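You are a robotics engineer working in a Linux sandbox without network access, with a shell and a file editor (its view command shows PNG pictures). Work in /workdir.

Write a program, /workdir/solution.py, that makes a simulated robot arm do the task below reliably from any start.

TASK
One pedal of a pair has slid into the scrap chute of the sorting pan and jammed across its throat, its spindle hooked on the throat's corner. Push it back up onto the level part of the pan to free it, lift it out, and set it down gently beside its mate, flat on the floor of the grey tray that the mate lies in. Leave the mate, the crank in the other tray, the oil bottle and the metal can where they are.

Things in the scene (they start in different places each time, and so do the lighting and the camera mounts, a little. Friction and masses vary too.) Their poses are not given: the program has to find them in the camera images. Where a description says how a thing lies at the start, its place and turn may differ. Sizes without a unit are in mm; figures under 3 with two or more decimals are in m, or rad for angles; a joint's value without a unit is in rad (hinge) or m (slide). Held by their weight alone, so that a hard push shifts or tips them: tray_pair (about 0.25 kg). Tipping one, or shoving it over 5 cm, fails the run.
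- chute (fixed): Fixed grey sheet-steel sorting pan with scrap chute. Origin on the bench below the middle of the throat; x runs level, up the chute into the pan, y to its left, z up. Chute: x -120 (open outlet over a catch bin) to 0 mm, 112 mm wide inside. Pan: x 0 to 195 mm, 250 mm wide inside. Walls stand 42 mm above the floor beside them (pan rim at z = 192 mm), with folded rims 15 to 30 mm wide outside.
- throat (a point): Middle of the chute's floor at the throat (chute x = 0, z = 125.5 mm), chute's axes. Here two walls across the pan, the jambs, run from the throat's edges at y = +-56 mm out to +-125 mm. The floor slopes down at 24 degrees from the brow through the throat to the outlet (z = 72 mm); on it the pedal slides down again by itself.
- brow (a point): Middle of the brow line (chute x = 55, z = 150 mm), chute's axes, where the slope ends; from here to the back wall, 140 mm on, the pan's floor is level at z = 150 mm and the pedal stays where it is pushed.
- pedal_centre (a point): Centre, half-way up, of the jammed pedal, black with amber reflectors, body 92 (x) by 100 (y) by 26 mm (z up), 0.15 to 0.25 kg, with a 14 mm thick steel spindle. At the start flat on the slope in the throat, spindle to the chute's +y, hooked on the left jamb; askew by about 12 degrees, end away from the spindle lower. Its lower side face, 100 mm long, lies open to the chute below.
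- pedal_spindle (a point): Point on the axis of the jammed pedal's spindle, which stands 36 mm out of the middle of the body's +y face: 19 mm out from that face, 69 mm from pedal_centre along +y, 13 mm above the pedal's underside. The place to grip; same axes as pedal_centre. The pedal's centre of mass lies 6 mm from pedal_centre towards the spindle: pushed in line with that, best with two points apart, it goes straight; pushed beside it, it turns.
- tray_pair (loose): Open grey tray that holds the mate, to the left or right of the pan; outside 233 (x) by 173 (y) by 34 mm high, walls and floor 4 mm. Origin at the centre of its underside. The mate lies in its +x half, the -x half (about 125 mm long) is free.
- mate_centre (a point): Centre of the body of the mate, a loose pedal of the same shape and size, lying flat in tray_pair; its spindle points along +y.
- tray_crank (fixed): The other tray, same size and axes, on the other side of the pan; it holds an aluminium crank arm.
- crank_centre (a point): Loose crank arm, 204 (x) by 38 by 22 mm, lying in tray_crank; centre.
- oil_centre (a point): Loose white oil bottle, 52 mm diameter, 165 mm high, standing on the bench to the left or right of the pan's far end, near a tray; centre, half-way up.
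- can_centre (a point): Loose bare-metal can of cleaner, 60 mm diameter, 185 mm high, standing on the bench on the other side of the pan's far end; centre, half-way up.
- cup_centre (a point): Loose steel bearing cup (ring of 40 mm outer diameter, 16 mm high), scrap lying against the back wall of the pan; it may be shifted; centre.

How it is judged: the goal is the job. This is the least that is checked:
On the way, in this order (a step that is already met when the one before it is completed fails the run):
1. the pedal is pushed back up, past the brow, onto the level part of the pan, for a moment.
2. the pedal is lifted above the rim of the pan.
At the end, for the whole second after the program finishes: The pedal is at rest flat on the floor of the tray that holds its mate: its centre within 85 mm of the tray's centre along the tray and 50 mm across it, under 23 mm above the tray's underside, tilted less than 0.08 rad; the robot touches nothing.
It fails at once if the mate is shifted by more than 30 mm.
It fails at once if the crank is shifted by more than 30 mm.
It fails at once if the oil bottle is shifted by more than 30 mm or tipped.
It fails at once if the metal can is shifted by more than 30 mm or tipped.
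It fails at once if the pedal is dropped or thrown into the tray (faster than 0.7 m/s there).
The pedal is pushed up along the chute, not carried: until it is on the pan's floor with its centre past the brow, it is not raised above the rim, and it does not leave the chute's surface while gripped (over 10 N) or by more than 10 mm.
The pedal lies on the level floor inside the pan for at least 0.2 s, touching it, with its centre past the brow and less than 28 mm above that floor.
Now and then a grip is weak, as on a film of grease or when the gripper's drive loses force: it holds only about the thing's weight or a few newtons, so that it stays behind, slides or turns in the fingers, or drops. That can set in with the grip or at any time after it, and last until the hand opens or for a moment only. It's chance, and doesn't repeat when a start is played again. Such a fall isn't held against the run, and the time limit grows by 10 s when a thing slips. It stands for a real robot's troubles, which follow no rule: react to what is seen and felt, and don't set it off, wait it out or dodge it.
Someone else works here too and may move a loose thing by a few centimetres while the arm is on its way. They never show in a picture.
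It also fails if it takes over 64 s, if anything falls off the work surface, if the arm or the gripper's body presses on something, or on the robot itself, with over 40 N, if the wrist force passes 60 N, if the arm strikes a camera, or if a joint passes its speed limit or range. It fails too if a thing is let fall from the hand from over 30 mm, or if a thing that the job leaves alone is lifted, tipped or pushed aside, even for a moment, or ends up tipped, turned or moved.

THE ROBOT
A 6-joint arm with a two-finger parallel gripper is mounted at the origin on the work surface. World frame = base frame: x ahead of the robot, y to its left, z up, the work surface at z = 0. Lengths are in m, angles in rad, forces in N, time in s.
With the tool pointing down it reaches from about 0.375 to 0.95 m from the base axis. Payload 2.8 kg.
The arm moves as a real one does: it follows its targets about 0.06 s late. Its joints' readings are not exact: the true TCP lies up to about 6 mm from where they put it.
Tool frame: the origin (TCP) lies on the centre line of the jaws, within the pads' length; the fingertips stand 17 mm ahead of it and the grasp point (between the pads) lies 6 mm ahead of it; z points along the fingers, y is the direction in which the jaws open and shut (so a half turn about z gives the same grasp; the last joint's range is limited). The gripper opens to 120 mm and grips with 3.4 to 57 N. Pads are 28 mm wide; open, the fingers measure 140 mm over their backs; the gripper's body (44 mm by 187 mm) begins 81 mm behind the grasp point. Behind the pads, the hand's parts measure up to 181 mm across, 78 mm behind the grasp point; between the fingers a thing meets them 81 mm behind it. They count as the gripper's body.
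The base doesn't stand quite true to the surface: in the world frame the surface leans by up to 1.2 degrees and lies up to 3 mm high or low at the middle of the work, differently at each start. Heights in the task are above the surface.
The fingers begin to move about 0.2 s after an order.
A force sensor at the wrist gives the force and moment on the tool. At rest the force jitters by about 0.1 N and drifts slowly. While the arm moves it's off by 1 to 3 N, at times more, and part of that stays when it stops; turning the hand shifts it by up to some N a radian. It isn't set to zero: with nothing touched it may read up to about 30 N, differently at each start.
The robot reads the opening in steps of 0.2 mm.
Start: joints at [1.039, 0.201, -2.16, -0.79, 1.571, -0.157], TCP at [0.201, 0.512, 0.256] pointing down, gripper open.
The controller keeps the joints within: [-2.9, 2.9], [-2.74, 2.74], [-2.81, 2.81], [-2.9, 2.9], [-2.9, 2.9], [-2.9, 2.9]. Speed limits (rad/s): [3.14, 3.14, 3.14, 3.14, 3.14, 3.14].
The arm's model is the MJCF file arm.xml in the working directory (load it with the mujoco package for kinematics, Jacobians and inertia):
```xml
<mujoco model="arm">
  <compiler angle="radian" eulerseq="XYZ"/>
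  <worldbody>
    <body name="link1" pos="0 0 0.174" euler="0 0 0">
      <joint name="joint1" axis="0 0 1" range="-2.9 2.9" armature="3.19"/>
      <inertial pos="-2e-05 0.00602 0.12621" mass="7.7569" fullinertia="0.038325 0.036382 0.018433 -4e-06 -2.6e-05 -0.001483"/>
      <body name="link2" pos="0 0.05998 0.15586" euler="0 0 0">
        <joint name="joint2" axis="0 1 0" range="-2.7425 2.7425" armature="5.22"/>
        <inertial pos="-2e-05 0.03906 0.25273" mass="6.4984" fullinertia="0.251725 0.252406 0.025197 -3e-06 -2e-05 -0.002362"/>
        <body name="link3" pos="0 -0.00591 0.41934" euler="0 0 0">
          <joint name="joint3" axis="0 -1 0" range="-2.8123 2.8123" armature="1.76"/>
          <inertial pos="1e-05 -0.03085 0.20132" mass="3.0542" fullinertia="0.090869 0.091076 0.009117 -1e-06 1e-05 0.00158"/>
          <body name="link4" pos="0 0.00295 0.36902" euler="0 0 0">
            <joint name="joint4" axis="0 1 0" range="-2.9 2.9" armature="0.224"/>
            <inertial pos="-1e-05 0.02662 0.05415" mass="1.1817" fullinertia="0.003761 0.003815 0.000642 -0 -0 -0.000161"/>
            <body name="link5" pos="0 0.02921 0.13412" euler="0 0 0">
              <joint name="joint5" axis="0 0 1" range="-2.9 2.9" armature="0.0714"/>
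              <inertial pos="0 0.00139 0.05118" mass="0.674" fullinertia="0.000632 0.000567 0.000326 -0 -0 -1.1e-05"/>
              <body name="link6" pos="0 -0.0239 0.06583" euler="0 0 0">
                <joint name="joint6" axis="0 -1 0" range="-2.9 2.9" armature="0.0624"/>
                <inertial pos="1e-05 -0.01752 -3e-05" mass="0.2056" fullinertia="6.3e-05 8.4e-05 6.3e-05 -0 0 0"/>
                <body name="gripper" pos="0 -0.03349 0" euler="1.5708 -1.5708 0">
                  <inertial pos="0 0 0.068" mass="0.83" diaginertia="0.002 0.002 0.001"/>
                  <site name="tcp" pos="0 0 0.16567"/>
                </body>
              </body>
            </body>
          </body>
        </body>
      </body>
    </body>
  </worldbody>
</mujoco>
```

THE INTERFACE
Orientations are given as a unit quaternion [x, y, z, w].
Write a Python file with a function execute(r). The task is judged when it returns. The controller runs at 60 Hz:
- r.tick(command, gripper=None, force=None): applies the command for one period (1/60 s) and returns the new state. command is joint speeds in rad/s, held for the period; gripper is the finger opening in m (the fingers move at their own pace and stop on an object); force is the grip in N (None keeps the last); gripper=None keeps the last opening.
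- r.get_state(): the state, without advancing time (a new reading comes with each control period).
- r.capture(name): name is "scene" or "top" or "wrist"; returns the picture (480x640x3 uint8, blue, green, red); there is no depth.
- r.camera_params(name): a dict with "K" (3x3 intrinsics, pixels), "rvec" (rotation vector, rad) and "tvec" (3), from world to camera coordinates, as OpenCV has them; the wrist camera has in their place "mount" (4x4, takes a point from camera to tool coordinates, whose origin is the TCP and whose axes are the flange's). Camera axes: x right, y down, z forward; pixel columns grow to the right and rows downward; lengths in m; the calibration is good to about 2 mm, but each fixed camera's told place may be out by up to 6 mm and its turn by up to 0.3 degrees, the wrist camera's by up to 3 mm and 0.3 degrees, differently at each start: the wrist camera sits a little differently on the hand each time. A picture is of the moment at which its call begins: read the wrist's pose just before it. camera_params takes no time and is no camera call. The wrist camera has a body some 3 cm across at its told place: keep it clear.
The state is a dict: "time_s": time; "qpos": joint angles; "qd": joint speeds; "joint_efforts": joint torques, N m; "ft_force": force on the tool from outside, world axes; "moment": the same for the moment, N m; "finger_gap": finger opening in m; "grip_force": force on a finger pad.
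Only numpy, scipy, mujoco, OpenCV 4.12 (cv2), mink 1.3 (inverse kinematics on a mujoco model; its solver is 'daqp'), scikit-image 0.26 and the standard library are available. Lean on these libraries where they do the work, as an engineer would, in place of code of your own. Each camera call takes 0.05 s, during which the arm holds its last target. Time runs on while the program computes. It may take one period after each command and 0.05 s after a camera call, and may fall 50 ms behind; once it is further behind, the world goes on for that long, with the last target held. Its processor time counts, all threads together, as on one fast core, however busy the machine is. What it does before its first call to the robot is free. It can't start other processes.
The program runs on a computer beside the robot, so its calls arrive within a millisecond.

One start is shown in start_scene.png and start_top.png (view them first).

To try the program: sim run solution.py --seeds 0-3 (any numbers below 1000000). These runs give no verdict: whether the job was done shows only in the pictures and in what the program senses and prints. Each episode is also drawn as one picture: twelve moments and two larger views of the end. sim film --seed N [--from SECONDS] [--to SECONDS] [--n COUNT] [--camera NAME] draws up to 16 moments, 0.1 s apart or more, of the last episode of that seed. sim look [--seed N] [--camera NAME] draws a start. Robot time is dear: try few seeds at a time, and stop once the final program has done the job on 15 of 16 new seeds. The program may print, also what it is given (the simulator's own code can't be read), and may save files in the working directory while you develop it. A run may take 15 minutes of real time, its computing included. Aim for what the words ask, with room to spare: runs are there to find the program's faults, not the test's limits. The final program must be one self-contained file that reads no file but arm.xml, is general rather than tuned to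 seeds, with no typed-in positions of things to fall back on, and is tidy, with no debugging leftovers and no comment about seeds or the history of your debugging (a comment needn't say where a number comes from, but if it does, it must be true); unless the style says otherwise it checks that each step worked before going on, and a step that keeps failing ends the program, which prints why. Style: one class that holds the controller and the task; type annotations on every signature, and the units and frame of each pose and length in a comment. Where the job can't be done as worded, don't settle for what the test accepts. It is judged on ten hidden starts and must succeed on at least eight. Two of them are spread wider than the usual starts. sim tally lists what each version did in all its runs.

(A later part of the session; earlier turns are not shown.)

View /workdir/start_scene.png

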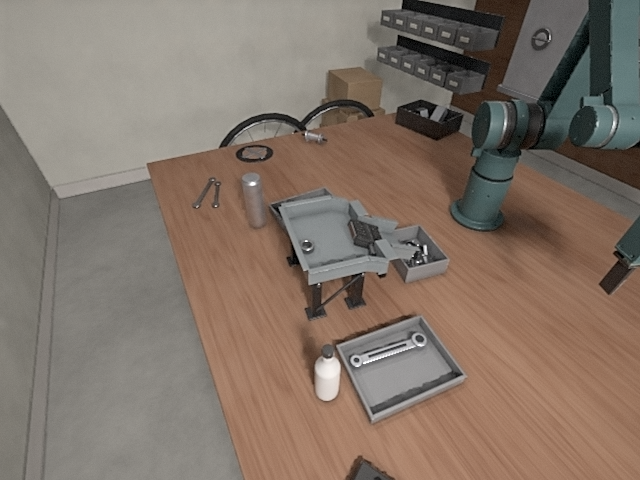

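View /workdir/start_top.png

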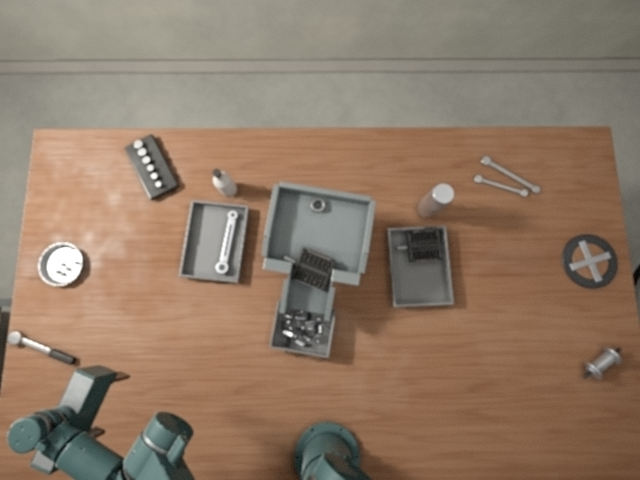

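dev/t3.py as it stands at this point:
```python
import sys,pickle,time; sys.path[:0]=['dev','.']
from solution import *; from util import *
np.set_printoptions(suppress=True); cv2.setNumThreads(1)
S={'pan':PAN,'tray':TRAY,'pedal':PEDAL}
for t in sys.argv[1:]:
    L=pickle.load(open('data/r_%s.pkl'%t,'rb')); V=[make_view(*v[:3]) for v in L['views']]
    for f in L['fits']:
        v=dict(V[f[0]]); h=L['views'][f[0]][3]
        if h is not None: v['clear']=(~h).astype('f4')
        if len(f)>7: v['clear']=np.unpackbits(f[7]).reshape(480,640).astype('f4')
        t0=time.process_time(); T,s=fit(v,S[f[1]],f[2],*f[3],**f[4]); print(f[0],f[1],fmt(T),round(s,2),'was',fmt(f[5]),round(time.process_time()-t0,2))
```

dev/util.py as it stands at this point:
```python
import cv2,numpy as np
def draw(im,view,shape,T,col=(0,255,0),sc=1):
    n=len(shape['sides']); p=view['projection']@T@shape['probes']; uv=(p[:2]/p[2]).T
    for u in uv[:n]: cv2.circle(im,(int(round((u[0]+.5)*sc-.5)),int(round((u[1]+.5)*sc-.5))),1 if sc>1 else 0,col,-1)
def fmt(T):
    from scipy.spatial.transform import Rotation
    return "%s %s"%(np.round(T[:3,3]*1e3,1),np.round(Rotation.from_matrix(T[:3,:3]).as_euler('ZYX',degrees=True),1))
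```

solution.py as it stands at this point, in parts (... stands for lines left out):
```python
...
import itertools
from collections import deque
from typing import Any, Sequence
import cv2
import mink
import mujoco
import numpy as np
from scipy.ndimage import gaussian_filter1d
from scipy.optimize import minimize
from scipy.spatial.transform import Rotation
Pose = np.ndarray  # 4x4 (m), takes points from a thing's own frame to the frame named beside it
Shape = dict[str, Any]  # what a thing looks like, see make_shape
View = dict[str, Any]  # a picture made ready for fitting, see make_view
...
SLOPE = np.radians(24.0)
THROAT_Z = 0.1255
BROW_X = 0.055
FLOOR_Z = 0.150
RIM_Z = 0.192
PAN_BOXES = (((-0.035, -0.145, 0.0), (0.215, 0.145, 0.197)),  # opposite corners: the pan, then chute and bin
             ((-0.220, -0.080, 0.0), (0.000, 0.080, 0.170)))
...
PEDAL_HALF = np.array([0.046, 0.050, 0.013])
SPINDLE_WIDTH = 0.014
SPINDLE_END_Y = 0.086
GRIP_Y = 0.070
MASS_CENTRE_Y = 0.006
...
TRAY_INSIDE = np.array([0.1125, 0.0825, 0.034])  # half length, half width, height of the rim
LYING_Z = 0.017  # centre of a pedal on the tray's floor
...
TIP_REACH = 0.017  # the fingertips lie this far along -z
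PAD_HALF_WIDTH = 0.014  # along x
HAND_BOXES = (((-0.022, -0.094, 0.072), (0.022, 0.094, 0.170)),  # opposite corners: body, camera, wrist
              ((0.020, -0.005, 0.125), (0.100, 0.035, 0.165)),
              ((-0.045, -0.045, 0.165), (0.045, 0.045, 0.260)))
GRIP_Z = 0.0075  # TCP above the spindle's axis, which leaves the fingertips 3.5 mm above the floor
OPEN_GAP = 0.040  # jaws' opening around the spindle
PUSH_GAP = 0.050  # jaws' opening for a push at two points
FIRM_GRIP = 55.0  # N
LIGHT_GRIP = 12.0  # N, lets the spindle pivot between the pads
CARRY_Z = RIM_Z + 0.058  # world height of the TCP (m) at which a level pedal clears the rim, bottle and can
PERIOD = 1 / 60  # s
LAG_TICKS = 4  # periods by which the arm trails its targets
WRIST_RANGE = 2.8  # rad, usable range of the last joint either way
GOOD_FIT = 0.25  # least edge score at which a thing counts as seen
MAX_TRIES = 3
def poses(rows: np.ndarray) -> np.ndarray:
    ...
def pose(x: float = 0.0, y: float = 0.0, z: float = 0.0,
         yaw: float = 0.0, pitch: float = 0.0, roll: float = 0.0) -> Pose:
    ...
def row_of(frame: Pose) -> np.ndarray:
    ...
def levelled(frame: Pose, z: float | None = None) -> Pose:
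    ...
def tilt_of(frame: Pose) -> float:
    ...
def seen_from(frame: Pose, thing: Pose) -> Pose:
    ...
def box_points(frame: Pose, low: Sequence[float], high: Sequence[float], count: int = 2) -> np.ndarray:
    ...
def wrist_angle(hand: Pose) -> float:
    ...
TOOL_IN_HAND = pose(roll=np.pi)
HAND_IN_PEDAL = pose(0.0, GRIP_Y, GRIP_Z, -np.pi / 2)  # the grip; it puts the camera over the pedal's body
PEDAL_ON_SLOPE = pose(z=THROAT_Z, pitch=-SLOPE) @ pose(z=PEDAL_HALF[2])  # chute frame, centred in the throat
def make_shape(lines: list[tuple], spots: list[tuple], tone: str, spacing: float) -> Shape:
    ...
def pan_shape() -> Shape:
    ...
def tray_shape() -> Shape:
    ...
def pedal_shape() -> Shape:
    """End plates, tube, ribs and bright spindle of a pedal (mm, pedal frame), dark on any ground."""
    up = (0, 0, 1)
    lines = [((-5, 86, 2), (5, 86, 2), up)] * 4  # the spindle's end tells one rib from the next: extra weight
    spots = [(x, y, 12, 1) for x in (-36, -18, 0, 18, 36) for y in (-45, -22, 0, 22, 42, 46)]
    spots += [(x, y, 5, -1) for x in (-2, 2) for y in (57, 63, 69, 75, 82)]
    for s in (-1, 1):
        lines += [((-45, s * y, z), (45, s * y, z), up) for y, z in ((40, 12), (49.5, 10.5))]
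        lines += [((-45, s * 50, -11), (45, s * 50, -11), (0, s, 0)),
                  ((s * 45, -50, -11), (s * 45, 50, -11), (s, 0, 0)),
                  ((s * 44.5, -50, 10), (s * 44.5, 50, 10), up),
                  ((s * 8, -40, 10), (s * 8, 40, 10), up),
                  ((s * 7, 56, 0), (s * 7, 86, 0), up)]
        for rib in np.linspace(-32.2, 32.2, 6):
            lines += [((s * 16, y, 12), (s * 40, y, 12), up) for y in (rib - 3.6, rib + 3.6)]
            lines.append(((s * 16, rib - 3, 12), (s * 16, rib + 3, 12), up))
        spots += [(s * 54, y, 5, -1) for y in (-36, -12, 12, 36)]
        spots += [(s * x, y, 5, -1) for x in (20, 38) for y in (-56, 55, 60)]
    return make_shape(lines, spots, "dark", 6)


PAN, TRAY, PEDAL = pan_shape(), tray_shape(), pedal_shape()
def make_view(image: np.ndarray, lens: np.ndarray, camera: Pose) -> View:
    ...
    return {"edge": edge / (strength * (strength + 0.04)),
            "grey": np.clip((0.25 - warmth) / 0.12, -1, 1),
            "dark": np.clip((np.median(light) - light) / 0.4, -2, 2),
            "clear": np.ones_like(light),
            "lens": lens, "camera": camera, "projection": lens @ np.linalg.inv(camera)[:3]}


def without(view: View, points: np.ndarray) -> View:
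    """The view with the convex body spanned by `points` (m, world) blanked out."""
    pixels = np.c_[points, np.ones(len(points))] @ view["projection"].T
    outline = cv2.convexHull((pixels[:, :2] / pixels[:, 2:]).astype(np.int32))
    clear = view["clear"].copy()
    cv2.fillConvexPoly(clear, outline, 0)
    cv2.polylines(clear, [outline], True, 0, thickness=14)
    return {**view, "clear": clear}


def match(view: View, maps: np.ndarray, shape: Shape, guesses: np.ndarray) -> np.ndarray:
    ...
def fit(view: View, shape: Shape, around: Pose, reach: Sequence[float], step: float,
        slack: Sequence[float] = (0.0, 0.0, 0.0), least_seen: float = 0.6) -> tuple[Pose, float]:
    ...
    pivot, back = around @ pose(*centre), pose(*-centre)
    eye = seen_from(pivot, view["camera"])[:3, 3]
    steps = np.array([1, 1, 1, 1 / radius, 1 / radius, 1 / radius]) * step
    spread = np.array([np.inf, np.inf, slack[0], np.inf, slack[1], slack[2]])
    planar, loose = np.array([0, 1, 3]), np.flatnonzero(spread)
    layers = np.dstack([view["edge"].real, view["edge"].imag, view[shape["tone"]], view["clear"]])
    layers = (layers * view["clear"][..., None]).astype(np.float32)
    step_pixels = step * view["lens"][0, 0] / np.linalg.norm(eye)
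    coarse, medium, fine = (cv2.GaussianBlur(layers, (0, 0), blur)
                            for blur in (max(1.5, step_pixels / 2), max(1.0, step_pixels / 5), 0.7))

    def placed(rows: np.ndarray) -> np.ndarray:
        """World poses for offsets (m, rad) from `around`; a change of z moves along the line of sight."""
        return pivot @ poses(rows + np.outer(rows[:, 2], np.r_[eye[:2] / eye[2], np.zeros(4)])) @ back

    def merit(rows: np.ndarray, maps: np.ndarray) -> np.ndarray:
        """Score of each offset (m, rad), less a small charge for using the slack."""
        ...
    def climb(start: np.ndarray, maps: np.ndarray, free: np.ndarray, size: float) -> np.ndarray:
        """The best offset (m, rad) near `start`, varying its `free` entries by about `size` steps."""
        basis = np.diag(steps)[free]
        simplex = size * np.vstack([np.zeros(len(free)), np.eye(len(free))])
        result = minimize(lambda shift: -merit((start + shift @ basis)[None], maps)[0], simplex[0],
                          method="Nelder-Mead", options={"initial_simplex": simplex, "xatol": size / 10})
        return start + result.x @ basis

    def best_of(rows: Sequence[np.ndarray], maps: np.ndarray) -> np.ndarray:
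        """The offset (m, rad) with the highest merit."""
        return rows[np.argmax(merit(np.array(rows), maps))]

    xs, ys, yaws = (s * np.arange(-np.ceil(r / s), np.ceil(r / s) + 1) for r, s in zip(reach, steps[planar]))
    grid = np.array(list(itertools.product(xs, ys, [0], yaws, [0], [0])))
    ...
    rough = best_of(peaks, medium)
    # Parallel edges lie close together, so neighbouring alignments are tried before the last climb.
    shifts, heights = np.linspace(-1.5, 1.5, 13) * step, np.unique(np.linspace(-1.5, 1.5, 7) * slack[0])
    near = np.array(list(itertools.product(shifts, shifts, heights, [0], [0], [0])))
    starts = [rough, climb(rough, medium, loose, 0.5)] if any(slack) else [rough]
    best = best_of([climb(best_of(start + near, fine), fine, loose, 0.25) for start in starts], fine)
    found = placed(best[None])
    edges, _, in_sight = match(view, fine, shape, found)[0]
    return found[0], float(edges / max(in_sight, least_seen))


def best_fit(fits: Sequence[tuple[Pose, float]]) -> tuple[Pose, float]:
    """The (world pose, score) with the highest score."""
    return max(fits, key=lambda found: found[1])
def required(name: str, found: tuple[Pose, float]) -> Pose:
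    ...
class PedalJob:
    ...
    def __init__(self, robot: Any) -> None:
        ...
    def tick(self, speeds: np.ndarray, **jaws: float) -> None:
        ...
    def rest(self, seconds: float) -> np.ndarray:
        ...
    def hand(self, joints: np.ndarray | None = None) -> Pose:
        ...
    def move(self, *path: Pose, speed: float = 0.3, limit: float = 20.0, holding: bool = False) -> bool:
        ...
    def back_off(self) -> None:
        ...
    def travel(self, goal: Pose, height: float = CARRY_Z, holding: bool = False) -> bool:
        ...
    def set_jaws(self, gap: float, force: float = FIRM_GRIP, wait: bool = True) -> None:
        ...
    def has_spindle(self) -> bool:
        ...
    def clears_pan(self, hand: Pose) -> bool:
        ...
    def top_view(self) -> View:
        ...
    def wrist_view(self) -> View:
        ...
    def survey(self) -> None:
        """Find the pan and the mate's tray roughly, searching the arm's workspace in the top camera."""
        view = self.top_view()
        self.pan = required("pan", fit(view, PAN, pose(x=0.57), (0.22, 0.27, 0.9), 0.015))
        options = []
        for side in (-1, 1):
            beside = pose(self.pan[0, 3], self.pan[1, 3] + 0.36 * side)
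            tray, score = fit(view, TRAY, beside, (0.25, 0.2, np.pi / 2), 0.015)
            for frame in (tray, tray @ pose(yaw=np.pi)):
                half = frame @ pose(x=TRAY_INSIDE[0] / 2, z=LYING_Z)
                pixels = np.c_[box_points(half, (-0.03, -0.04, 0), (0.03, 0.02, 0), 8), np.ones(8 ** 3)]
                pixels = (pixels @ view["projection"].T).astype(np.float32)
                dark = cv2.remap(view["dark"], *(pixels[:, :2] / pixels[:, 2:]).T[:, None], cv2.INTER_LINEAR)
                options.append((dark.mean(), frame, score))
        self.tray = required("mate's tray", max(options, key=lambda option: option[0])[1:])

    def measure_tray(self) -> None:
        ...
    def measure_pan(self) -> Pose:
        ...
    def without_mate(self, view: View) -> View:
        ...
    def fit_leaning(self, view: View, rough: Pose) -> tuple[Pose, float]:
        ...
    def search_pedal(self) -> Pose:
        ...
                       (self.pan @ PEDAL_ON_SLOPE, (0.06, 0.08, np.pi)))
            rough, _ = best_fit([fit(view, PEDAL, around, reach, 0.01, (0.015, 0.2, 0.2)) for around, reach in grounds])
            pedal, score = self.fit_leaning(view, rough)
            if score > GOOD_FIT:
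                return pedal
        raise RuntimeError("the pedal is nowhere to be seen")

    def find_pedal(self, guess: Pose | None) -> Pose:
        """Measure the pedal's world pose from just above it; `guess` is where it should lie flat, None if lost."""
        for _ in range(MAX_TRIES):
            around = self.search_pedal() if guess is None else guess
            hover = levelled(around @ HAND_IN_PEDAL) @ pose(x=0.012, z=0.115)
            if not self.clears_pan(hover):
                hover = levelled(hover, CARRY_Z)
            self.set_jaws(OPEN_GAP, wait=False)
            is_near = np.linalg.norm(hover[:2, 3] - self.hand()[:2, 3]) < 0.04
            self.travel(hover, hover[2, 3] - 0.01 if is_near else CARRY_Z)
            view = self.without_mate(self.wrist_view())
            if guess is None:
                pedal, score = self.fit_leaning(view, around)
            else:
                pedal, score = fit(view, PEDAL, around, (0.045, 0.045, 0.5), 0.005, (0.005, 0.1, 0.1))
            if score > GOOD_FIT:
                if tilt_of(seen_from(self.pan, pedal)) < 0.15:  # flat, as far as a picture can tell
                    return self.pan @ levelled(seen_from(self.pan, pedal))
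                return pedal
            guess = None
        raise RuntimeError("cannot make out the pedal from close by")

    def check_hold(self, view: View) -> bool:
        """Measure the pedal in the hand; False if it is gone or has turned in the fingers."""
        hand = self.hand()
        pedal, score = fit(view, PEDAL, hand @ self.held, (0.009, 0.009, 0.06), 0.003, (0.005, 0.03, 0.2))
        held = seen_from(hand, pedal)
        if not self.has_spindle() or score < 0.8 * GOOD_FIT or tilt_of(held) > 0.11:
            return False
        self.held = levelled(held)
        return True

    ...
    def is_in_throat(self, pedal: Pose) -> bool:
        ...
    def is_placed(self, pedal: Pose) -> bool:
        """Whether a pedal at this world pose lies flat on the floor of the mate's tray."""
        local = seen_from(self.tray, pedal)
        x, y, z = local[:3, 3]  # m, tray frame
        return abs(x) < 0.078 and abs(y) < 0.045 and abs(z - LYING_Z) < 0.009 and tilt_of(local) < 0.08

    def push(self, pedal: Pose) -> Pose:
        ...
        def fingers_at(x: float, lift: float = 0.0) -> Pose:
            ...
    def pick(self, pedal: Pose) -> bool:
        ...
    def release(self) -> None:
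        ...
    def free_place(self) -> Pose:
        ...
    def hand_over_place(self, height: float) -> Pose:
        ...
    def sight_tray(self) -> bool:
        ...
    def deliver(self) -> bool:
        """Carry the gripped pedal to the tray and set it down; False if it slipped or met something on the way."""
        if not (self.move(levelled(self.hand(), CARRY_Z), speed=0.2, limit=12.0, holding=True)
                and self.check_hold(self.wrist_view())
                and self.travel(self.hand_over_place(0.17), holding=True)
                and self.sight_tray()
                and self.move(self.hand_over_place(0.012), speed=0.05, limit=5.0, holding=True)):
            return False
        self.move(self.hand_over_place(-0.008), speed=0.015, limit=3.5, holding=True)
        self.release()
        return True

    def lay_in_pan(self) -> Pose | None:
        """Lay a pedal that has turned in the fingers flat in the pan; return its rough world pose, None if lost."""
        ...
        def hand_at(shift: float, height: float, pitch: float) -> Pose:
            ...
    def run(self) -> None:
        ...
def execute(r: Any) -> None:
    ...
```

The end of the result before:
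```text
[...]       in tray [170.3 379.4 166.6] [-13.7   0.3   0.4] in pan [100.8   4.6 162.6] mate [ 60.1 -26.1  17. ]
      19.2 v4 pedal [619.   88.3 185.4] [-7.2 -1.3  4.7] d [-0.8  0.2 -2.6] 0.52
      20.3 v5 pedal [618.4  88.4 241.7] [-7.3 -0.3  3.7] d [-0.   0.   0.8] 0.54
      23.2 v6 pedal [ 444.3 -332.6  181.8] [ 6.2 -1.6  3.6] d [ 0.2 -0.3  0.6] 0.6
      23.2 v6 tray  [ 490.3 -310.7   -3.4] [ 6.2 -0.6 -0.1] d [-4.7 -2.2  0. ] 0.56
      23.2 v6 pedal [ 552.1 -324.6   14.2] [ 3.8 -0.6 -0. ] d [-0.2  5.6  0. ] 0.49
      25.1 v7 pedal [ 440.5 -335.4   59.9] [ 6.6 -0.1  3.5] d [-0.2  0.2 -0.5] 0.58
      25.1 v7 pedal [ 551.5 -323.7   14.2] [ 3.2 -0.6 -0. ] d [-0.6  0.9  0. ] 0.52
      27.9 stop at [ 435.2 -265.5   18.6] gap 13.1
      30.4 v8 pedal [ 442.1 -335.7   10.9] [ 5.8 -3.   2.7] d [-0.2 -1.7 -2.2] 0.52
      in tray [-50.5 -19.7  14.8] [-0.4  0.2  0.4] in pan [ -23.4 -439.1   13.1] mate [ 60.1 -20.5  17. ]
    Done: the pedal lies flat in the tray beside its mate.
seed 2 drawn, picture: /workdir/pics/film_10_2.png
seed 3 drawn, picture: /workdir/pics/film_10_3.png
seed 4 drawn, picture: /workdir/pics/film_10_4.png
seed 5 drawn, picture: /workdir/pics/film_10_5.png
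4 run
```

```bash
cd /workdir; python - <<'E'
s=open('solution.py').read()
a=s.index('    def best_of(rows'); b=s.index('    edges, _, in_sight')
s=s[:a]+'''    def summits(rows: np.ndarray, maps: np.ndarray, count: int, apart: float) -> list[np.ndarray]:
        """The `count` offsets (m, rad) of highest merit that lie at least `apart` steps from each other."""
        scores, chosen = merit(rows, maps), []
        while len(chosen) < count and np.isfinite(scores.max()):
            chosen.append(rows[np.argmax(scores)])
            scores[np.all((np.abs(rows - chosen[-1]) < apart * steps)[:, planar], axis=1)] = -np.inf
        return chosen

    xs, ys, yaws = (s * np.arange(-np.ceil(r / s), np.ceil(r / s) + 1) for r, s in zip(reach, steps[planar]))
    grid = np.array(list(itertools.product(xs, ys, [0], yaws, [0], [0])))
    peaks = [climb(start, medium, planar, 0.5) for start in summits(grid, coarse, 5, 1.5)]
    rough = summits(np.array(peaks), medium, 1, 1.0)[0]
    # Parallel edges lie close together, so several neighbouring alignments are tried.
    shifts, heights = np.linspace(-0.008, 0.008, 15), np.unique(np.linspace(-1.5, 1.5, 7) * slack[0])
    near = np.array(list(itertools.product(shifts, shifts, heights, [0], [0], [0])))
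    starts = summits(rough + near, fine, 3, 0.004 / step)
    if any(slack):
        starts += summits(climb(rough, medium, loose, 0.5) + near, fine, 2, 0.004 / step)
    peaks = [climb(start, fine, loose, 0.3) for start in starts]
    found = placed(np.array(summits(np.array(peaks), fine, 1, 1.0)))
'''+s[b:]
s=s.replace('''    step_pixels = step * view["lens"][0, 0] / np.linalg.norm(eye)
    coarse, medium, fine = (cv2.GaussianBlur(layers, (0, 0), blur)
                            for blur in (max(1.5, step_pixels / 2), max(1.0, step_pixels / 5), 0.7))
''','''    scale = view["lens"][0, 0] / np.linalg.norm(eye)  # pixels per m
    coarse, medium, fine = (cv2.GaussianBlur(layers, (0, 0), max(least, blur * scale))
                            for least, blur in ((1.5, step / 2), (1.0, step / 5), (0.7, 0.0004)))
''')
s=s.replace('''                if tilt_of(seen_from(self.pan, pedal)) < 0.15:  # flat, as far as a picture can tell
                    return self.pan @ levelled(seen_from(self.pan, pedal))
                return pedal
''','''                return self.on_its_floor(pedal)
''')
s=s.replace('''    def find_pedal(self''','''    def on_its_floor(self, pedal: Pose) -> Pose:
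        """A pedal's world pose laid flat on the pan's, tray's or bench's floor, if that is about how it was seen."""
        in_tray = np.all(np.abs(seen_from(self.tray, pedal)[:2, 3]) < TRAY_INSIDE[:2])
        floors = ((self.pan, FLOOR_Z + PEDAL_HALF[2]), (self.tray, LYING_Z if in_tray else PEDAL_HALF[2]))
        for frame, height in floors:
            local = seen_from(frame, pedal)
            if tilt_of(local) < 0.15 and abs(local[2, 3] - height) < 0.011:
                return frame @ levelled(local, height)
        return pedal

    def find_pedal(self''')
s=s.replace("abs(z - LYING_Z) < 0.009","abs(z - LYING_Z) < 0.005")
s=s.replace('''                half = frame @ pose(x=TRAY_INSIDE[0] / 2, z=LYING_Z)
                pixels = np.c_[box_points(half, (-0.03, -0.04, 0), (0.03, 0.02, 0), 8), np.ones(8 ** 3)]
                pixels = (pixels @ view["projection"].T).astype(np.float32)
                dark = cv2.remap(view["dark"], *(pixels[:, :2] / pixels[:, 2:]).T[:, None], cv2.INTER_LINEAR)
                options.append((dark.mean(), frame, score))
''','''                patch = box_points(frame, (0.03, -0.045, 0.028), (0.09, 0.015, 0.03))  # the top of a mate
                darkness = view["dark"][without(view, patch, margin=0)["clear"] == 0].mean()
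                options.append((darkness, frame, score))
''')
s=s.replace('''def without(view: View, points: np.ndarray) -> View:
    """The view with the convex body spanned by `points` (m, world) blanked out."""''','''def without(view: View, points: np.ndarray, margin: int = 7) -> View:
    """The view with the convex body spanned by `points` (m, world) and a `margin` (pixels) blanked out."""''').replace("thickness=14","thickness=2 * margin + 1")
open('solution.py','w').write(s)
E
python dev/t3.py 80066 04840 62748 53092 | grep -v '^0'
```

View /workdir/pics/film_10_2.png

```text
1 tray [ 455.4 -462.2   -4.9] [-1.5 -0.3 -0.2] 0.64 was [ 455.4 -462.2   -4.8] [-1.5 -0.3 -0.2] 0.22
1 pedal [ 514.7 -488.4   12.6] [-0.2 -0.3 -0.2] 0.46 was [ 514.7 -488.4   12.6] [-0.2 -0.3 -0.2] 0.09
2 pan [527.5  53.9   1.5] [-13.3  -0.5   0.4] 0.58 was [527.3  53.8   1.5] [-13.3  -0.5   0.4] 0.14
2 pedal [521.8  52.3 139.5] [-28.1 -23.7   6.4] 0.5 was [521.8  52.3 139.5] [-28.2 -23.7   6.4] 0.11
3 pedal [626.5  38.5 166.4] [-13.7  -1.9  -0.2] 0.57 was [626.5  38.5 166.3] [-13.7  -1.7  -0.2] 0.23
4 pedal [625.   32.3 186.7] [-14.5  -0.9   2.1] 0.37 was [625.   32.3 186.8] [-14.4  -0.9   1.9] 0.19
5 pedal [625.6  37.1 239.6] [-14.    0.2  -2. ] 0.46 was [624.4  31.6 240.2] [-14.3  -0.2   1.8] 0.19
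6 pedal [ 403.3 -472.3  178.2] [-1.  -0.6  3.9] 0.53 was [ 403.3 -472.3  178.2] [-1.1 -0.3  4. ] 0.17
6 tray [ 455.8 -459.9   -4.8] [-1.6 -0.3 -0.2] 0.65 was [ 455.8 -459.9   -4.8] [-1.6 -0.3 -0.2] 0.13
6 pedal [ 514.1 -479.4   12.6] [-0.3 -0.3 -0.2] 0.57 was [ 514.  -479.3   12.6] [-0.3 -0.3 -0.2] 0.07
7 pedal [ 404.1 -478.9   60.5] [-1.6 -0.3  3.3] 0.52 was [ 404.  -478.9   60.5] [-1.6  0.1  3.3] 0.17
7 pedal [ 514.2 -479.3   12.6] [-0.7 -0.3 -0.2] 0.52 was [ 514.1 -479.3   12.6] [-0.7 -0.3 -0.2] 0.04
8 pedal [ 404.4 -478.3    8.2] [-1.9 -0.7  3. ] 0.55 was [ 405.4 -485.1   15.6] [-1.9 -5.3  0.2] 0.23
1 tray [431.2 455.1   1.3] [ 4.  -1.4  0.7] 0.67 was [431.2 455.1   1.4] [ 4.  -1.3  0.6] 0.2
1 pedal [489.6 443.2  19.6] [ 2.6 -1.3  0.7] 0.48 was [489.6 443.2  19.6] [ 2.6 -1.3  0.7] 0.08
2 pan [530.2  15.2   0.2] [ 2.5 -1.1  0.3] 0.58 was [530.2  15.2   0.2] [ 2.5 -1.1  0.3] 0.14
2 pedal [524.2  12.2 138.4] [-12.3 -24.4   6.5] 0.49 was [524.1  12.2 138.3] [-12.2 -24.4   6.4] 0.1
3 pedal [627.6  23.4 162.7] [2.1 2.5 1.8] 0.57 was [628.3  23.1 161.3] [ 2.3 -1.8  3.6] 0.21
4 pedal [628.6  23.3 185.4] [ 2.2 -1.7 -0.7] 0.49 was [628.6  23.3 185.4] [ 2.2 -1.5 -0.7] 0.14
5 pedal [628.   22.3 244.3] [ 2.2 -0.3 -0.9] 0.48 was [628.1  16.5 244.2] [ 2.7 -0.1 -1.6] 0.15
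6 pedal [376.  438.6 185. ] [ 3.7 -1.   3.8] 0.49 was [376.  438.5 185. ] [ 3.8 -1.1  3.4] 0.16
6 tray [430.2 453.5   1.4] [ 3.8 -1.3  0.6] 0.64 was [430.2 453.5   1.4] [ 3.8 -1.3  0.6] 0.11
6 pedal [487.9 442.   19.5] [ 3.  -1.3  0.7] 0.49 was [487.9 441.9  19.5] [ 3.  -1.3  0.7] 0.07
7 pedal [378.6 430.   62.4] [ 3.9 -1.1 -1.9] 0.4 was [379.  424.5  62.3] [ 4.  -0.5 -0.4] 0.15
7 pedal [487.5 442.3  19.5] [ 3.  -1.3  0.7] 0.48 was [487.5 442.2  19.5] [ 3.  -1.3  0.7] 0.03
8 pedal [381.5 439.3  11.7] [ 3.  -2.3  3. ] 0.57 was [381.3 439.4  11.3] [ 3. -1.  3.] 0.22
1 tray [458.6 481.8   4.9] [8.3 0.1 0.1] 0.64 was [458.6 481.8   4.8] [8.3 0.2 0.2] 0.2
1 pedal [521.4 475.1  21.6] [6.3 0.2 0.2] 0.47 was [521.4 475.1  21.6] [6.3 0.2 0.2] 0.07
2 pan [525.9 -35.4   4.7] [-13.4   0.4  -0.3] 0.57 was [526.  -35.3   4.7] [-13.4   0.4  -0.3] 0.14
2 pedal [522.6 -35.9 142.6] [-27.4 -23.    5.3] 0.47 was [522.7 -35.9 142.6] [-27.4 -23.    5.3] 0.1
3 pedal [627.7 -53.9 162.6] [-13.3   0.9   2.5] 0.55 was [627.4 -53.6 163.4] [-13.6   3.8   1.4] 0.23
4 pedal [628.2 -53.9 180.8] [-13.4   1.   -1.7] 0.5 was [626.8 -59.5 180.9] [-13.3   0.7  -0.3] 0.16
5 pedal [628.  -53.7 235.6] [-13.3   0.9  -1.3] 0.52 was [628.  -53.7 235.6] [-13.3   1.3  -1.3] 0.15
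6 pedal [411.3 457.8 190. ] [8.4 1.  3.2] 0.48 was [411.4 457.9 190. ] [ 8.1 -0.   2.9] 0.16
6 tray [457.3 480.    4.8] [8.1 0.2 0.2] 0.57 was [457.2 479.9   4.8] [8.1 0.2 0.2] 0.12
6 pedal [519.8 473.6  21.6] [6.5 0.2 0.2] 0.5 was [519.8 473.5  21.6] [6.5 0.2 0.2] 0.06
7 pedal [412.  447.7  67.8] [ 8.9 -0.1 -0.9] 0.36 was [412.  447.7  67.9] [ 8.9 -0.1 -1.1] 0.16
7 pedal [519.2 473.7  21.6] [6.2 0.2 0.2] 0.49 was [519.3 473.7  21.6] [6.3 0.2 0.2] 0.03
8 pedal [410.4 463.6  16.7] [7.2 1.4 2.6] 0.57 was [410.4 463.6  16.7] [7.2 1.3 2.6] 0.21
1 tray [ 494.6 -308.    -3.5] [ 6.5 -0.6 -0.1] 0.62 was [ 494.7 -308.    -3.4] [ 6.5 -0.6 -0.1] 0.21
1 pedal [ 557.1 -327.2   14.3] [ 3.9 -0.6 -0. ] 0.37 was [ 557.1 -327.2   14.3] [ 3.9 -0.6 -0. ] 0.08
2 pan [519.5  97.2   1.5] [-7.1 -0.3  0.4] 0.59 was [519.5  97.2   1.4] [-7.1 -0.3  0.5] 0.14
2 pedal [514.2  94.9 139.2] [-21.2 -23.5   6.2] 0.5 was [514.2  94.9 139.2] [-21.2 -23.5   6.2] 0.09
3 pedal [619.2  88.2 164.8] [-7.2 -3.1  0.9] 0.54 was [619.2  88.2 164.6] [-7.3 -2.9  0.8] 0.2
4 pedal [619.   88.2 185.6] [-7.2 -1.3  4.6] 0.48 was [619.   88.3 185.4] [-7.2 -1.3  4.7] 0.15
5 pedal [618.4  88.4 241.7] [-7.2 -0.7  3.7] 0.48 was [618.4  88.4 241.7] [-7.3 -0.3  3.7] 0.14
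6 pedal [ 444.3 -332.4  181.5] [ 6.3 -1.4  3.6] 0.54 was [ 444.3 -332.6  181.8] [ 6.2 -1.6  3.6] 0.16
6 tray [ 490.3 -310.8   -3.4] [ 6.3 -0.6 -0.1] 0.56 was [ 490.3 -310.7   -3.4] [ 6.2 -0.6 -0.1] 0.12
6 pedal [ 552.1 -324.6   14.2] [ 3.7 -0.6 -0. ] 0.49 was [ 552.1 -324.6   14.2] [ 3.8 -0.6 -0. ] 0.06
7 pedal [ 440.5 -335.4   60. ] [ 6.6 -0.2  3.6] 0.53 was [ 440.5 -335.4   59.9] [ 6.6 -0.1  3.5] 0.15
7 pedal [ 551.5 -323.8   14.2] [ 3.3 -0.6 -0. ] 0.51 was [ 551.5 -323.7   14.2] [ 3.2 -0.6 -0. ] 0.03
8 pedal [ 442.1 -335.7   10.8] [ 5.8 -3.3  2.5] 0.51 was [ 442.1 -335.7   10.9] [ 5.8 -3.   2.7] 0.2
```

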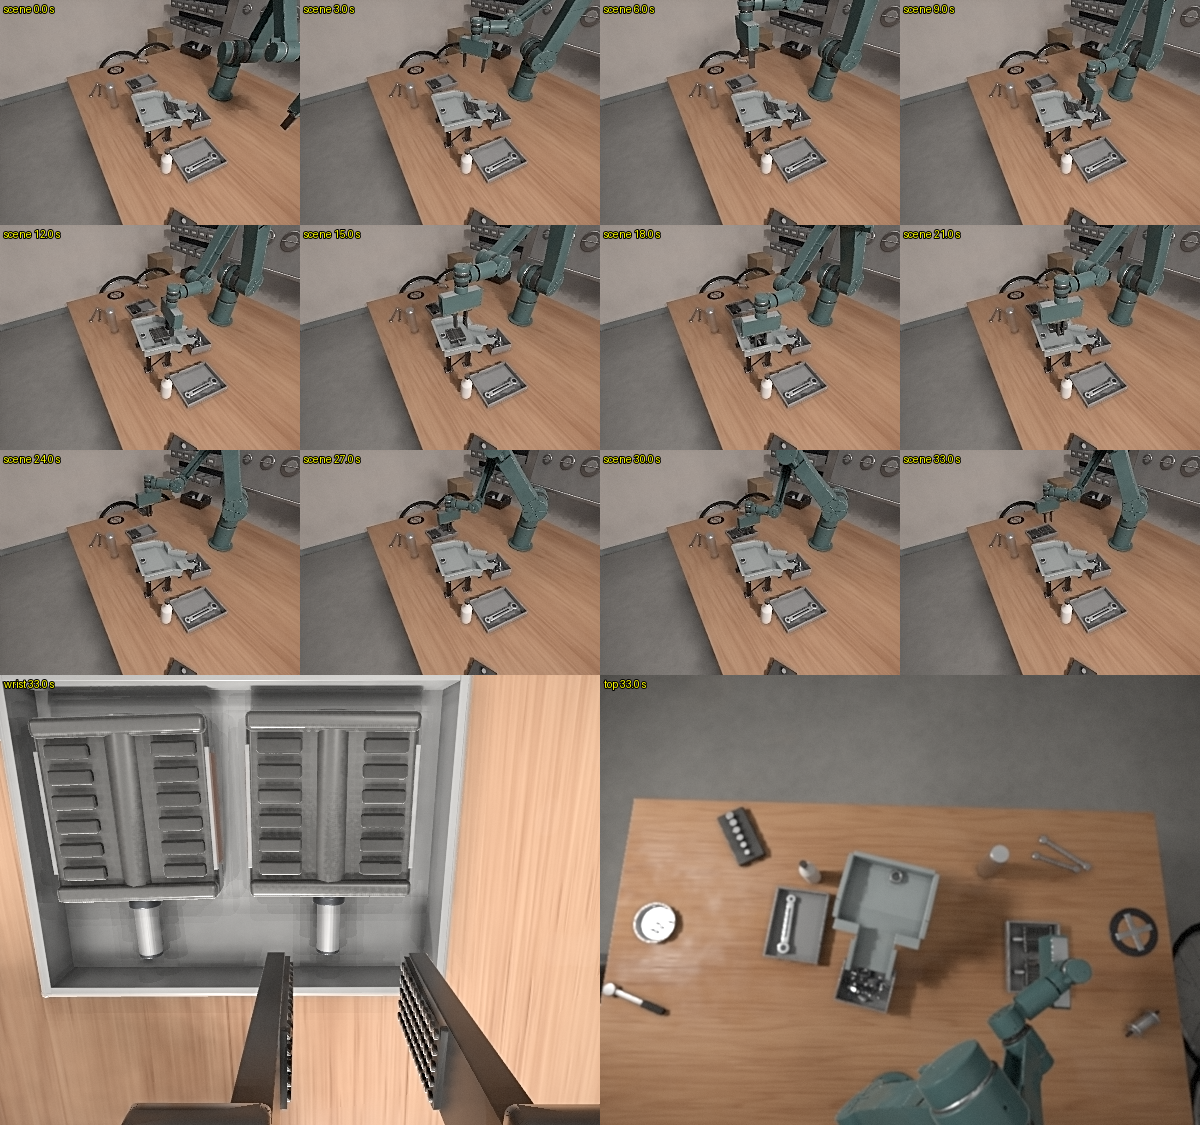

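```bash
cd /workdir; cat > dev/t4.py <<'E'
import sys,pickle,time; sys.path[:0]=['dev','.']
from solution import *; from util import *
np.set_printoptions(suppress=True,precision=2,linewidth=200); cv2.setNumThreads(1)
D=[]
for t in ('80066','04840','62748','53092'):
    L=pickle.load(open('data/r_%s.pkl'%t,'rb')); V=[make_view(*v[:3]) for v in L['views']]
    pan=[f[5] for f in L['fits'] if f[1]=='pan'][-1]
    for f in L['fits']:
        if f[1]!='pedal': continue
        v=dict(V[f[0]]); v['clear']=np.unpackbits(f[7]).reshape(480,640).astype('f4')
        T=f[5]; 
        if f[0]==3: T=pan@levelled(seen_from(pan,T),.163)
        if f[0]==8: T=f[2]@levelled(seen_from(f[2],T),0)
        inhand=f[3][1]==0.003 and f[3][0][0]>0
        if inhand:
            hand=v['camera']@np.linalg.inv(TOOL_IN_HAND@pickle.load(open('data/p1_1234.pkl','rb'))['par']['wrist']['mount']); T=hand@np.linalg.inv(HAND_IN_PEDAL)
        sc=517/np.linalg.norm(v['camera'][:3,3]-T[:3,3])
        lay=(np.dstack([v['edge'].real,v['edge'].imag,v['dark'],v['clear']])*v['clear'][...,None]).astype('f4'); m=cv2.GaussianBlur(lay,(0,0),max(.7,.0004*sc))
        g=np.array(list(itertools.product(np.arange(-3,3.1,.5)/1e3,np.arange(-14,14.1,.5)/1e3,[0],np.arange(-1,1.1,.5)/57,[0],[0])))
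        s=match(v,m,PEDAL,T@poses(g)); e=s[:,0].reshape(13,57,5).max(axis=(0,2)); k=np.argmax(s[:,0]); tn=s[:,1].reshape(13,57,5)[6,:,2]
        j=np.argmax(e); far=np.abs(np.arange(57)-j)>7; j2=np.argmax(e*far)
        print(t,f[0],'H' if inhand else ' ','best y %.1f e %.3f tone %.2f | 2nd y %.1f e %.3f tone %.2f'%(j/2-14,e[j],tn[j],j2/2-14,e[j2],tn[j2]))
        D.append((v,m,T@pose(*g[k]),inhand,f[0]))
def prof(mk,vals,name):
    out=[]
    for a in vals:
        sh=make_shape(mk(a),[(0,0,0,1),(0,0,0,-1)],'dark',4)
        out.append(np.mean([match(v,m,sh,T[None])[0,0] for v,m,T,h,i in D]))
    print(name,' '.join('%g:%.2f'%(a,o) for a,o in zip(vals,out)))
up=(0,0,1); ribs=np.linspace(-32.2,32.2,6); S=(-1,1)
prof(lambda a:[((s*16,r+q*a,12),(s*40,r+q*a,12),up) for s in S for q in S for r in ribs],np.arange(2.5,5.1,.5),'ribhalf')
prof(lambda a:[((s*16,r+q*3.6,a),(s*40,r+q*3.6,a),up) for s in S for q in S for r in ribs],np.arange(6,16),'ribz')
prof(lambda a:[((s*16,r+q*3.6,12),(s*40,r+q*3.6,12),up) for s in S for q in S for r in np.linspace(-a,a,6)],np.arange(30.5,34,.5),'ribspan')
prof(lambda a:[((s*a,r-3,12),(s*a,r+3,12),up) for s in S for r in ribs],np.r_[14:19:.5,38:42:.5],'ribend')
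for q in S: prof(lambda a:[((-45,q*a,11),(45,q*a,11),up)],np.r_[38:43:.5,47:52:.5],'plate')
prof(lambda a:[((s*a,-50,10),(s*a,50,10),up) for s in S],np.r_[41:48:.5],'side')
prof(lambda a:[((s*a,-40,10),(s*a,40,10),up) for s in S],np.r_[6:10:.5],'tube')
prof(lambda a:[((s*a,56,0),(s*a,86,0),up) for s in S],np.r_[5:9:.5],'spindle')
prof(lambda a:[((-5,a,2),(5,a,2),up)],np.r_[82:89:.5],'end')
E
python dev/t4.py
```

```text
80066 1   best y 7.5 e 0.447 tone 0.41 | 2nd y 0.0 e 0.397 tone 0.59
80066 2   best y 0.0 e 0.459 tone 0.48 | 2nd y -13.0 e 0.322 tone 0.21
80066 3   best y 0.0 e 0.443 tone 0.55 | 2nd y 6.5 e 0.346 tone 0.43
80066 4 H best y -0.5 e 0.278 tone 0.42 | 2nd y 12.5 e 0.247 tone 0.35
80066 5 H best y -0.5 e 0.277 tone 0.37 | 2nd y 12.5 e 0.249 tone 0.38
80066 6 H best y -0.5 e 0.285 tone 0.30 | 2nd y 12.5 e 0.236 tone 0.21
80066 6   best y 0.0 e 0.363 tone 0.21 | 2nd y -7.0 e 0.263 tone 0.34
80066 7 H best y -0.5 e 0.275 tone 0.19 | 2nd y 12.5 e 0.243 tone 0.17
80066 7   best y 0.0 e 0.319 tone 0.31 | 2nd y 12.5 e 0.240 tone 0.17
80066 8   best y 7.0 e 0.451 tone 0.26 | 2nd y 0.0 e 0.372 tone 0.59
04840 1   best y 2.5 e 0.443 tone 0.46 | 2nd y -1.5 e 0.372 tone 0.58
04840 2   best y 0.0 e 0.451 tone 0.54 | 2nd y -12.5 e 0.329 tone 0.31
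04840 3   best y 0.5 e 0.468 tone 0.51 | 2nd y -6.5 e 0.363 tone 0.67
04840 4 H best y 0.5 e 0.284 tone 0.52 | 2nd y 8.0 e 0.246 tone 0.41
04840 5 H best y 1.0 e 0.282 tone 0.43 | 2nd y 14.0 e 0.248 tone 0.46
04840 6 H best y 1.0 e 0.254 tone 0.72 | 2nd y -5.5 e 0.217 tone 0.75
04840 6   best y 1.5 e 0.307 tone 0.29 | 2nd y 7.5 e 0.244 tone 0.17
04840 7 H best y 1.0 e 0.259 tone 0.61 | 2nd y 7.5 e 0.230 tone 0.60
04840 7   best y 0.5 e 0.274 tone 0.35 | 2nd y 13.0 e 0.207 tone 0.04
04840 8   best y -0.5 e 0.433 tone 0.56 | 2nd y -7.5 e 0.334 tone 0.66
62748 1   best y 2.5 e 0.406 tone 0.42 | 2nd y -1.5 e 0.324 tone 0.57
62748 2   best y 0.0 e 0.424 tone 0.46 | 2nd y -12.5 e 0.308 tone 0.25
62748 3   best y 0.0 e 0.457 tone 0.47 | 2nd y -7.0 e 0.356 tone 0.64
62748 4 H best y 0.0 e 0.246 tone 0.37 | 2nd y 12.5 e 0.211 tone 0.30
62748 5 H best y 0.0 e 0.255 tone 0.29 | 2nd y 13.0 e 0.222 tone 0.36
62748 6 H best y -0.5 e 0.225 tone 0.63 | 2nd y 12.5 e 0.182 tone 0.54
62748 6   best y 1.5 e 0.336 tone 0.13 | 2nd y 7.5 e 0.257 tone 0.09
62748 7 H best y -0.5 e 0.236 tone 0.49 | 2nd y 12.0 e 0.215 tone 0.51
62748 7   best y 1.0 e 0.308 tone 0.31 | 2nd y 7.0 e 0.229 tone 0.23
62748 8   best y -1.0 e 0.439 tone 0.47 | 2nd y -8.0 e 0.332 tone 0.67
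53092 1   best y 7.5 e 0.368 tone 0.44 | 2nd y -5.5 e 0.312 tone 0.57
53092 2   best y 0.0 e 0.455 tone 0.56 | 2nd y -12.5 e 0.340 tone 0.39
53092 3   best y 0.0 e 0.436 tone 0.65 | 2nd y -13.0 e 0.308 tone 0.35
53092 4 H best y -0.5 e 0.264 tone 0.52 | 2nd y 12.5 e 0.228 tone 0.28
53092 5 H best y -0.5 e 0.263 tone 0.41 | 2nd y 12.5 e 0.238 tone 0.35
53092 6 H best y -0.5 e 0.308 tone 0.38 | 2nd y 12.5 e 0.261 tone 0.25
53092 6   best y 1.0 e 0.294 tone 0.14 | 2nd y 7.0 e 0.208 tone 0.21
53092 7 H best y -0.5 e 0.303 tone 0.27 | 2nd y 12.5 e 0.262 tone 0.17
53092 7   best y 0.0 e 0.276 tone 0.23 | 2nd y 13.0 e 0.212 tone 0.13
53092 8   best y 0.5 e 0.406 tone 0.36 | 2nd y -6.5 e 0.303 tone 0.51
ribhalf 2.5:0.31 3:0.41 3.5:0.46 4:0.45 4.5:0.37 5:0.30
ribz 6:0.36 7:0.38 8:0.41 9:0.43 10:0.45 11:0.46 12:0.47 13:0.47 14:0.45 15:0.43
ribspan 30.5:0.33 31:0.37 31.5:0.42 32:0.46 32.5:0.47 33:0.45 33.5:0.41
ribend 14:0.09 14.5:0.16 15:0.25 15.5:0.33 16:0.35 16.5:0.30 17:0.22 17.5:0.15 18:0.06 18.5:-0.04 38:0.07 38.5:0.14 39:0.20 39.5:0.25 40:0.27 40.5:0.27 41:0.26 41.5:0.29
plate 38:0.04 38.5:0.06 39:0.12 39.5:0.19 40:0.22 40.5:0.24 41:0.27 41.5:0.28 42:0.26 42.5:0.25 47:0.19 47.5:0.26 48:0.29 48.5:0.29 49:0.27 49.5:0.27 50:0.22 50.5:0.16 51:0.11 51.5:0.08
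plate 38:0.30 38.5:0.35 39:0.40 39.5:0.48 40:0.55 40.5:0.59 41:0.59 41.5:0.55 42:0.47 42.5:0.39 47:0.36 47.5:0.38 48:0.38 48.5:0.37 49:0.35 49.5:0.28 50:0.18 50.5:0.08 51:0.02 51.5:0.00
side 41:0.09 41.5:0.11 42:0.17 42.5:0.25 43:0.32 43.5:0.38 44:0.39 44.5:0.37 45:0.35 45.5:0.35 46:0.33 46.5:0.30 47:0.25 47.5:0.20
tube 6:0.39 6.5:0.40 7:0.42 7.5:0.46 8:0.48 8.5:0.40 9:0.24 9.5:0.13
spindle 5:0.31 5.5:0.31 6:0.31 6.5:0.31 7:0.30 7.5:0.27 8:0.21 8.5:0.15
end 82:-0.39 82.5:-0.35 83:-0.31 83.5:-0.26 84:-0.21 84.5:-0.14 85:-0.05 85.5:0.05 86:0.11 86.5:0.11 87:0.08 87.5:0.05 88:0.04 88.5:0.05
```

```bash
cd /workdir; python - <<'E'
s=open('solution.py').read()
s=s.replace("((40, 12), (49.5, 10.5))","((41, 11), (48.7, 11))").replace("((s * 44.5, -50, 10), (s * 44.5, 50, 10), up)","((s * 44.3, -50, 10), (s * 44.3, 50, 10), up)")
s=s.replace("((s * 7, 56, 0), (s * 7, 86, 0), up)","((s * 6.5, 56, 0), (s * 6.5, 86, 0), up)").replace("np.linspace(-32.2, 32.2, 6)","np.linspace(-32.3, 32.3, 6)").replace("(rib - 3.6, rib + 3.6)","(rib - 3.7, rib + 3.7)")
s=s.replace("for y in (-45, -22, 0, 22, 42, 46)]","for y in (-42, -21, 0, 21, 42)]").replace("for y in (57, 63, 69, 75, 82)]","for y in (62, 67, 72, 77, 82)]").replace("for x in (20, 38) for y in (-56, 55, 60)]","for x in (20, 38) for y in (-62, 62)]")
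s=s.replace("((-5, 86, 2), (5, 86, 2), up)","((-5, 86.3, 2), (5, 86.3, 2), up)")
s=s.replace('''    def placed(rows''','''    fine[..., 2] *= 0.2  # tone tells which thing it is, but shadows would pull the final fit aside

    def placed(rows''').replace("(0.7, 0.0004)))\n\n    fine","(0.7, 0.0004)))\n    fine")
s=s.replace("(0.009, 0.009, 0.06), 0.003, (0.005, 0.03, 0.2))","(0.003, 0.003, 0.06), 0.003, (0.004, 0.02, 0.15))").replace("tilt_of(held) > 0.11","tilt_of(held) > 0.13")
s=s.replace('''        self.move(self.hand_over_place(-0.008), speed=0.015, limit=3.5, holding=True)
        self.release()
''','''        self.move(self.hand_over_place(-0.008), speed=0.015, limit=3.5, holding=True)
        if seen_from(self.hand_over_place(0.0), self.hand())[2, 3] > 0.005:  # a drooping far end touched first
            self.set_jaws(0.0, LIGHT_GRIP)
            self.move(self.hand_over_place(-0.002), speed=0.015, limit=5.0, holding=True)
        self.release()
''')
open('solution.py','w').write(s)
E
python dev/t3.py 80066 04840 62748 53092 | grep -v '^0' | grep pedal
```

```text
1 pedal [ 514.7 -480.8   12.6] [-0.3 -0.3 -0.2] 0.54 was [ 514.7 -488.4   12.6] [-0.2 -0.3 -0.2] 0.1
2 pedal [521.3  52.5 139.2] [-27.8 -23.7   6.3] 0.51 was [521.8  52.3 139.5] [-28.2 -23.7   6.4] 0.13
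3 pedal [626.   39.1 163.9] [-13.6  -0.6   0.4] 0.57 was [626.5  38.5 166.3] [-13.7  -1.7  -0.2] 0.25
4 pedal [626.3  38.  186.7] [-13.9  -0.8   0.6] 0.52 was [625.   32.3 186.8] [-14.4  -0.9   1.9] 0.19
5 pedal [625.7  37.4 240.3] [-14.   -0.1   0.2] 0.51 was [624.4  31.6 240.2] [-14.3  -0.2   1.8] 0.18
6 pedal [ 403.4 -472.2  179.3] [-1.1 -0.7  4.4] 0.56 was [ 403.3 -472.3  178.2] [-1.1 -0.3  4. ] 0.19
6 pedal [ 514.1 -479.    12.6] [-0.1 -0.3 -0.2] 0.58 was [ 514.  -479.3   12.6] [-0.3 -0.3 -0.2] 0.07
7 pedal [ 404.2 -479.4   60.9] [-1.7 -0.8  0.7] 0.52 was [ 404.  -478.9   60.5] [-1.6  0.1  3.3] 0.17
7 pedal [ 514.4 -478.9   12.6] [-0.3 -0.3 -0.2] 0.54 was [ 514.1 -479.3   12.6] [-0.7 -0.3 -0.2] 0.04
8 pedal [ 404.3 -477.7   10.5] [-2.   0.9 -0.4] 0.58 was [ 405.4 -485.1   15.6] [-1.9 -5.3  0.2] 0.26
1 pedal [489.4 445.8  19.6] [ 2.8 -1.3  0.7] 0.56 was [489.6 443.2  19.6] [ 2.6 -1.3  0.7] 0.09
2 pedal [523.6  12.3 138.1] [-11.8 -24.4   6.3] 0.5 was [524.1  12.2 138.3] [-12.2 -24.4   6.4] 0.11
3 pedal [627.9  23.8 162.7] [2.3 0.3 0.5] 0.6 was [628.3  23.1 161.3] [ 2.3 -1.8  3.6] 0.22
4 pedal [628.6  23.5 186. ] [ 2.3 -1.8  0.1] 0.52 was [628.6  23.3 185.4] [ 2.2 -1.5 -0.7] 0.17
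5 pedal [628.1  22.5 245. ] [ 2.2 -0.4 -0. ] 0.51 was [628.1  16.5 244.2] [ 2.7 -0.1 -1.6] 0.16
6 pedal [376.2 438.6 185.8] [ 3.5 -1.3  3.7] 0.52 was [376.  438.5 185. ] [ 3.8 -1.1  3.4] 0.16
6 pedal [487.9 443.2  19.5] [ 3.3 -1.3  0.7] 0.56 was [487.9 441.9  19.5] [ 3.  -1.3  0.7] 0.07
7 pedal [378.8 430.7  63.6] [ 3.4 -1.9  1.5] 0.49 was [379.  424.5  62.3] [ 4.  -0.5 -0.4] 0.17
7 pedal [487.5 442.9  19.5] [ 2.7 -1.3  0.7] 0.54 was [487.5 442.2  19.5] [ 3.  -1.3  0.7] 0.04
8 pedal [381.5 439.1  13.7] [ 3.  -2.2  1.4] 0.58 was [381.3 439.4  11.3] [ 3. -1.  3.] 0.23
1 pedal [521.2 477.4  21.6] [6.1 0.2 0.2] 0.54 was [521.4 475.1  21.6] [6.3 0.2 0.2] 0.07
2 pedal [522.4 -35.8 142.5] [-27.2 -23.    5.2] 0.47 was [522.7 -35.9 142.6] [-27.4 -23.    5.3] 0.1
3 pedal [627.9 -53.3 164.3] [-13.3   0.7  -0.4] 0.59 was [627.4 -53.6 163.4] [-13.6   3.8   1.4] 0.22
4 pedal [628.5 -53.3 181.8] [-13.6   0.6   2. ] 0.56 was [626.8 -59.5 180.9] [-13.3   0.7  -0.3] 0.16
5 pedal [628.1 -53.5 236.3] [-13.4   0.6   0.1] 0.56 was [628.  -53.7 235.6] [-13.3   1.3  -1.3] 0.15
6 pedal [411.5 457.9 190.7] [8.  0.5 3.4] 0.52 was [411.4 457.9 190. ] [ 8.1 -0.   2.9] 0.16
6 pedal [519.7 475.3  21.6] [6.4 0.2 0.2] 0.58 was [519.8 473.5  21.6] [6.5 0.2 0.2] 0.07
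7 pedal [409.4 466.9  69.3] [ 7.9 -0.3  2. ] 0.42 was [412.  447.7  67.9] [ 8.9 -0.1 -1.1] 0.16
7 pedal [519.3 474.5  21.6] [6.2 0.2 0.2] 0.54 was [519.3 473.7  21.6] [6.3 0.2 0.2] 0.04
8 pedal [410.7 463.3  18.9] [7.3 0.3 1.1] 0.58 was [410.4 463.6  16.7] [7.2 1.3 2.6] 0.24
1 pedal [ 556.6 -319.9   14.3] [ 4.  -0.6 -0. ] 0.5 was [ 557.1 -327.2   14.3] [ 3.9 -0.6 -0. ] 0.08
2 pedal [514.2  94.9 139.2] [-20.9 -23.6   6. ] 0.51 was [514.2  94.9 139.2] [-21.2 -23.5   6.2] 0.1
3 pedal [618.9  88.4 164.2] [-7.3 -1.   0.9] 0.58 was [619.2  88.2 164.6] [-7.3 -2.9  0.8] 0.21
4 pedal [619.   88.2 186.6] [-7.3 -0.9  3.9] 0.5 was [619.   88.3 185.4] [-7.2 -1.3  4.7] 0.17
5 pedal [618.6  88.4 242.5] [-7.2 -0.6  3.5] 0.51 was [618.4  88.4 241.7] [-7.3 -0.3  3.7] 0.15
6 pedal [ 444.3 -332.5  181.9] [ 6.5 -1.   3.4] 0.57 was [ 444.3 -332.6  181.8] [ 6.2 -1.6  3.6] 0.15
6 pedal [ 552.1 -323.2   14.2] [ 4.1 -0.6 -0. ] 0.55 was [ 552.1 -324.6   14.2] [ 3.8 -0.6 -0. ] 0.07
7 pedal [ 440.7 -335.4   60.4] [ 6.4 -0.8  3.3] 0.56 was [ 440.5 -335.4   59.9] [ 6.6 -0.1  3.5] 0.18
7 pedal [ 551.5 -323.5   14.2] [ 3.5 -0.6 -0. ] 0.52 was [ 551.5 -323.7   14.2] [ 3.2 -0.6 -0. ] 0.04
8 pedal [ 442.  -334.9   10.9] [ 5.7 -2.4  3.6] 0.56 was [ 442.1 -335.7   10.9] [ 5.8 -3.   2.7] 0.25
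```

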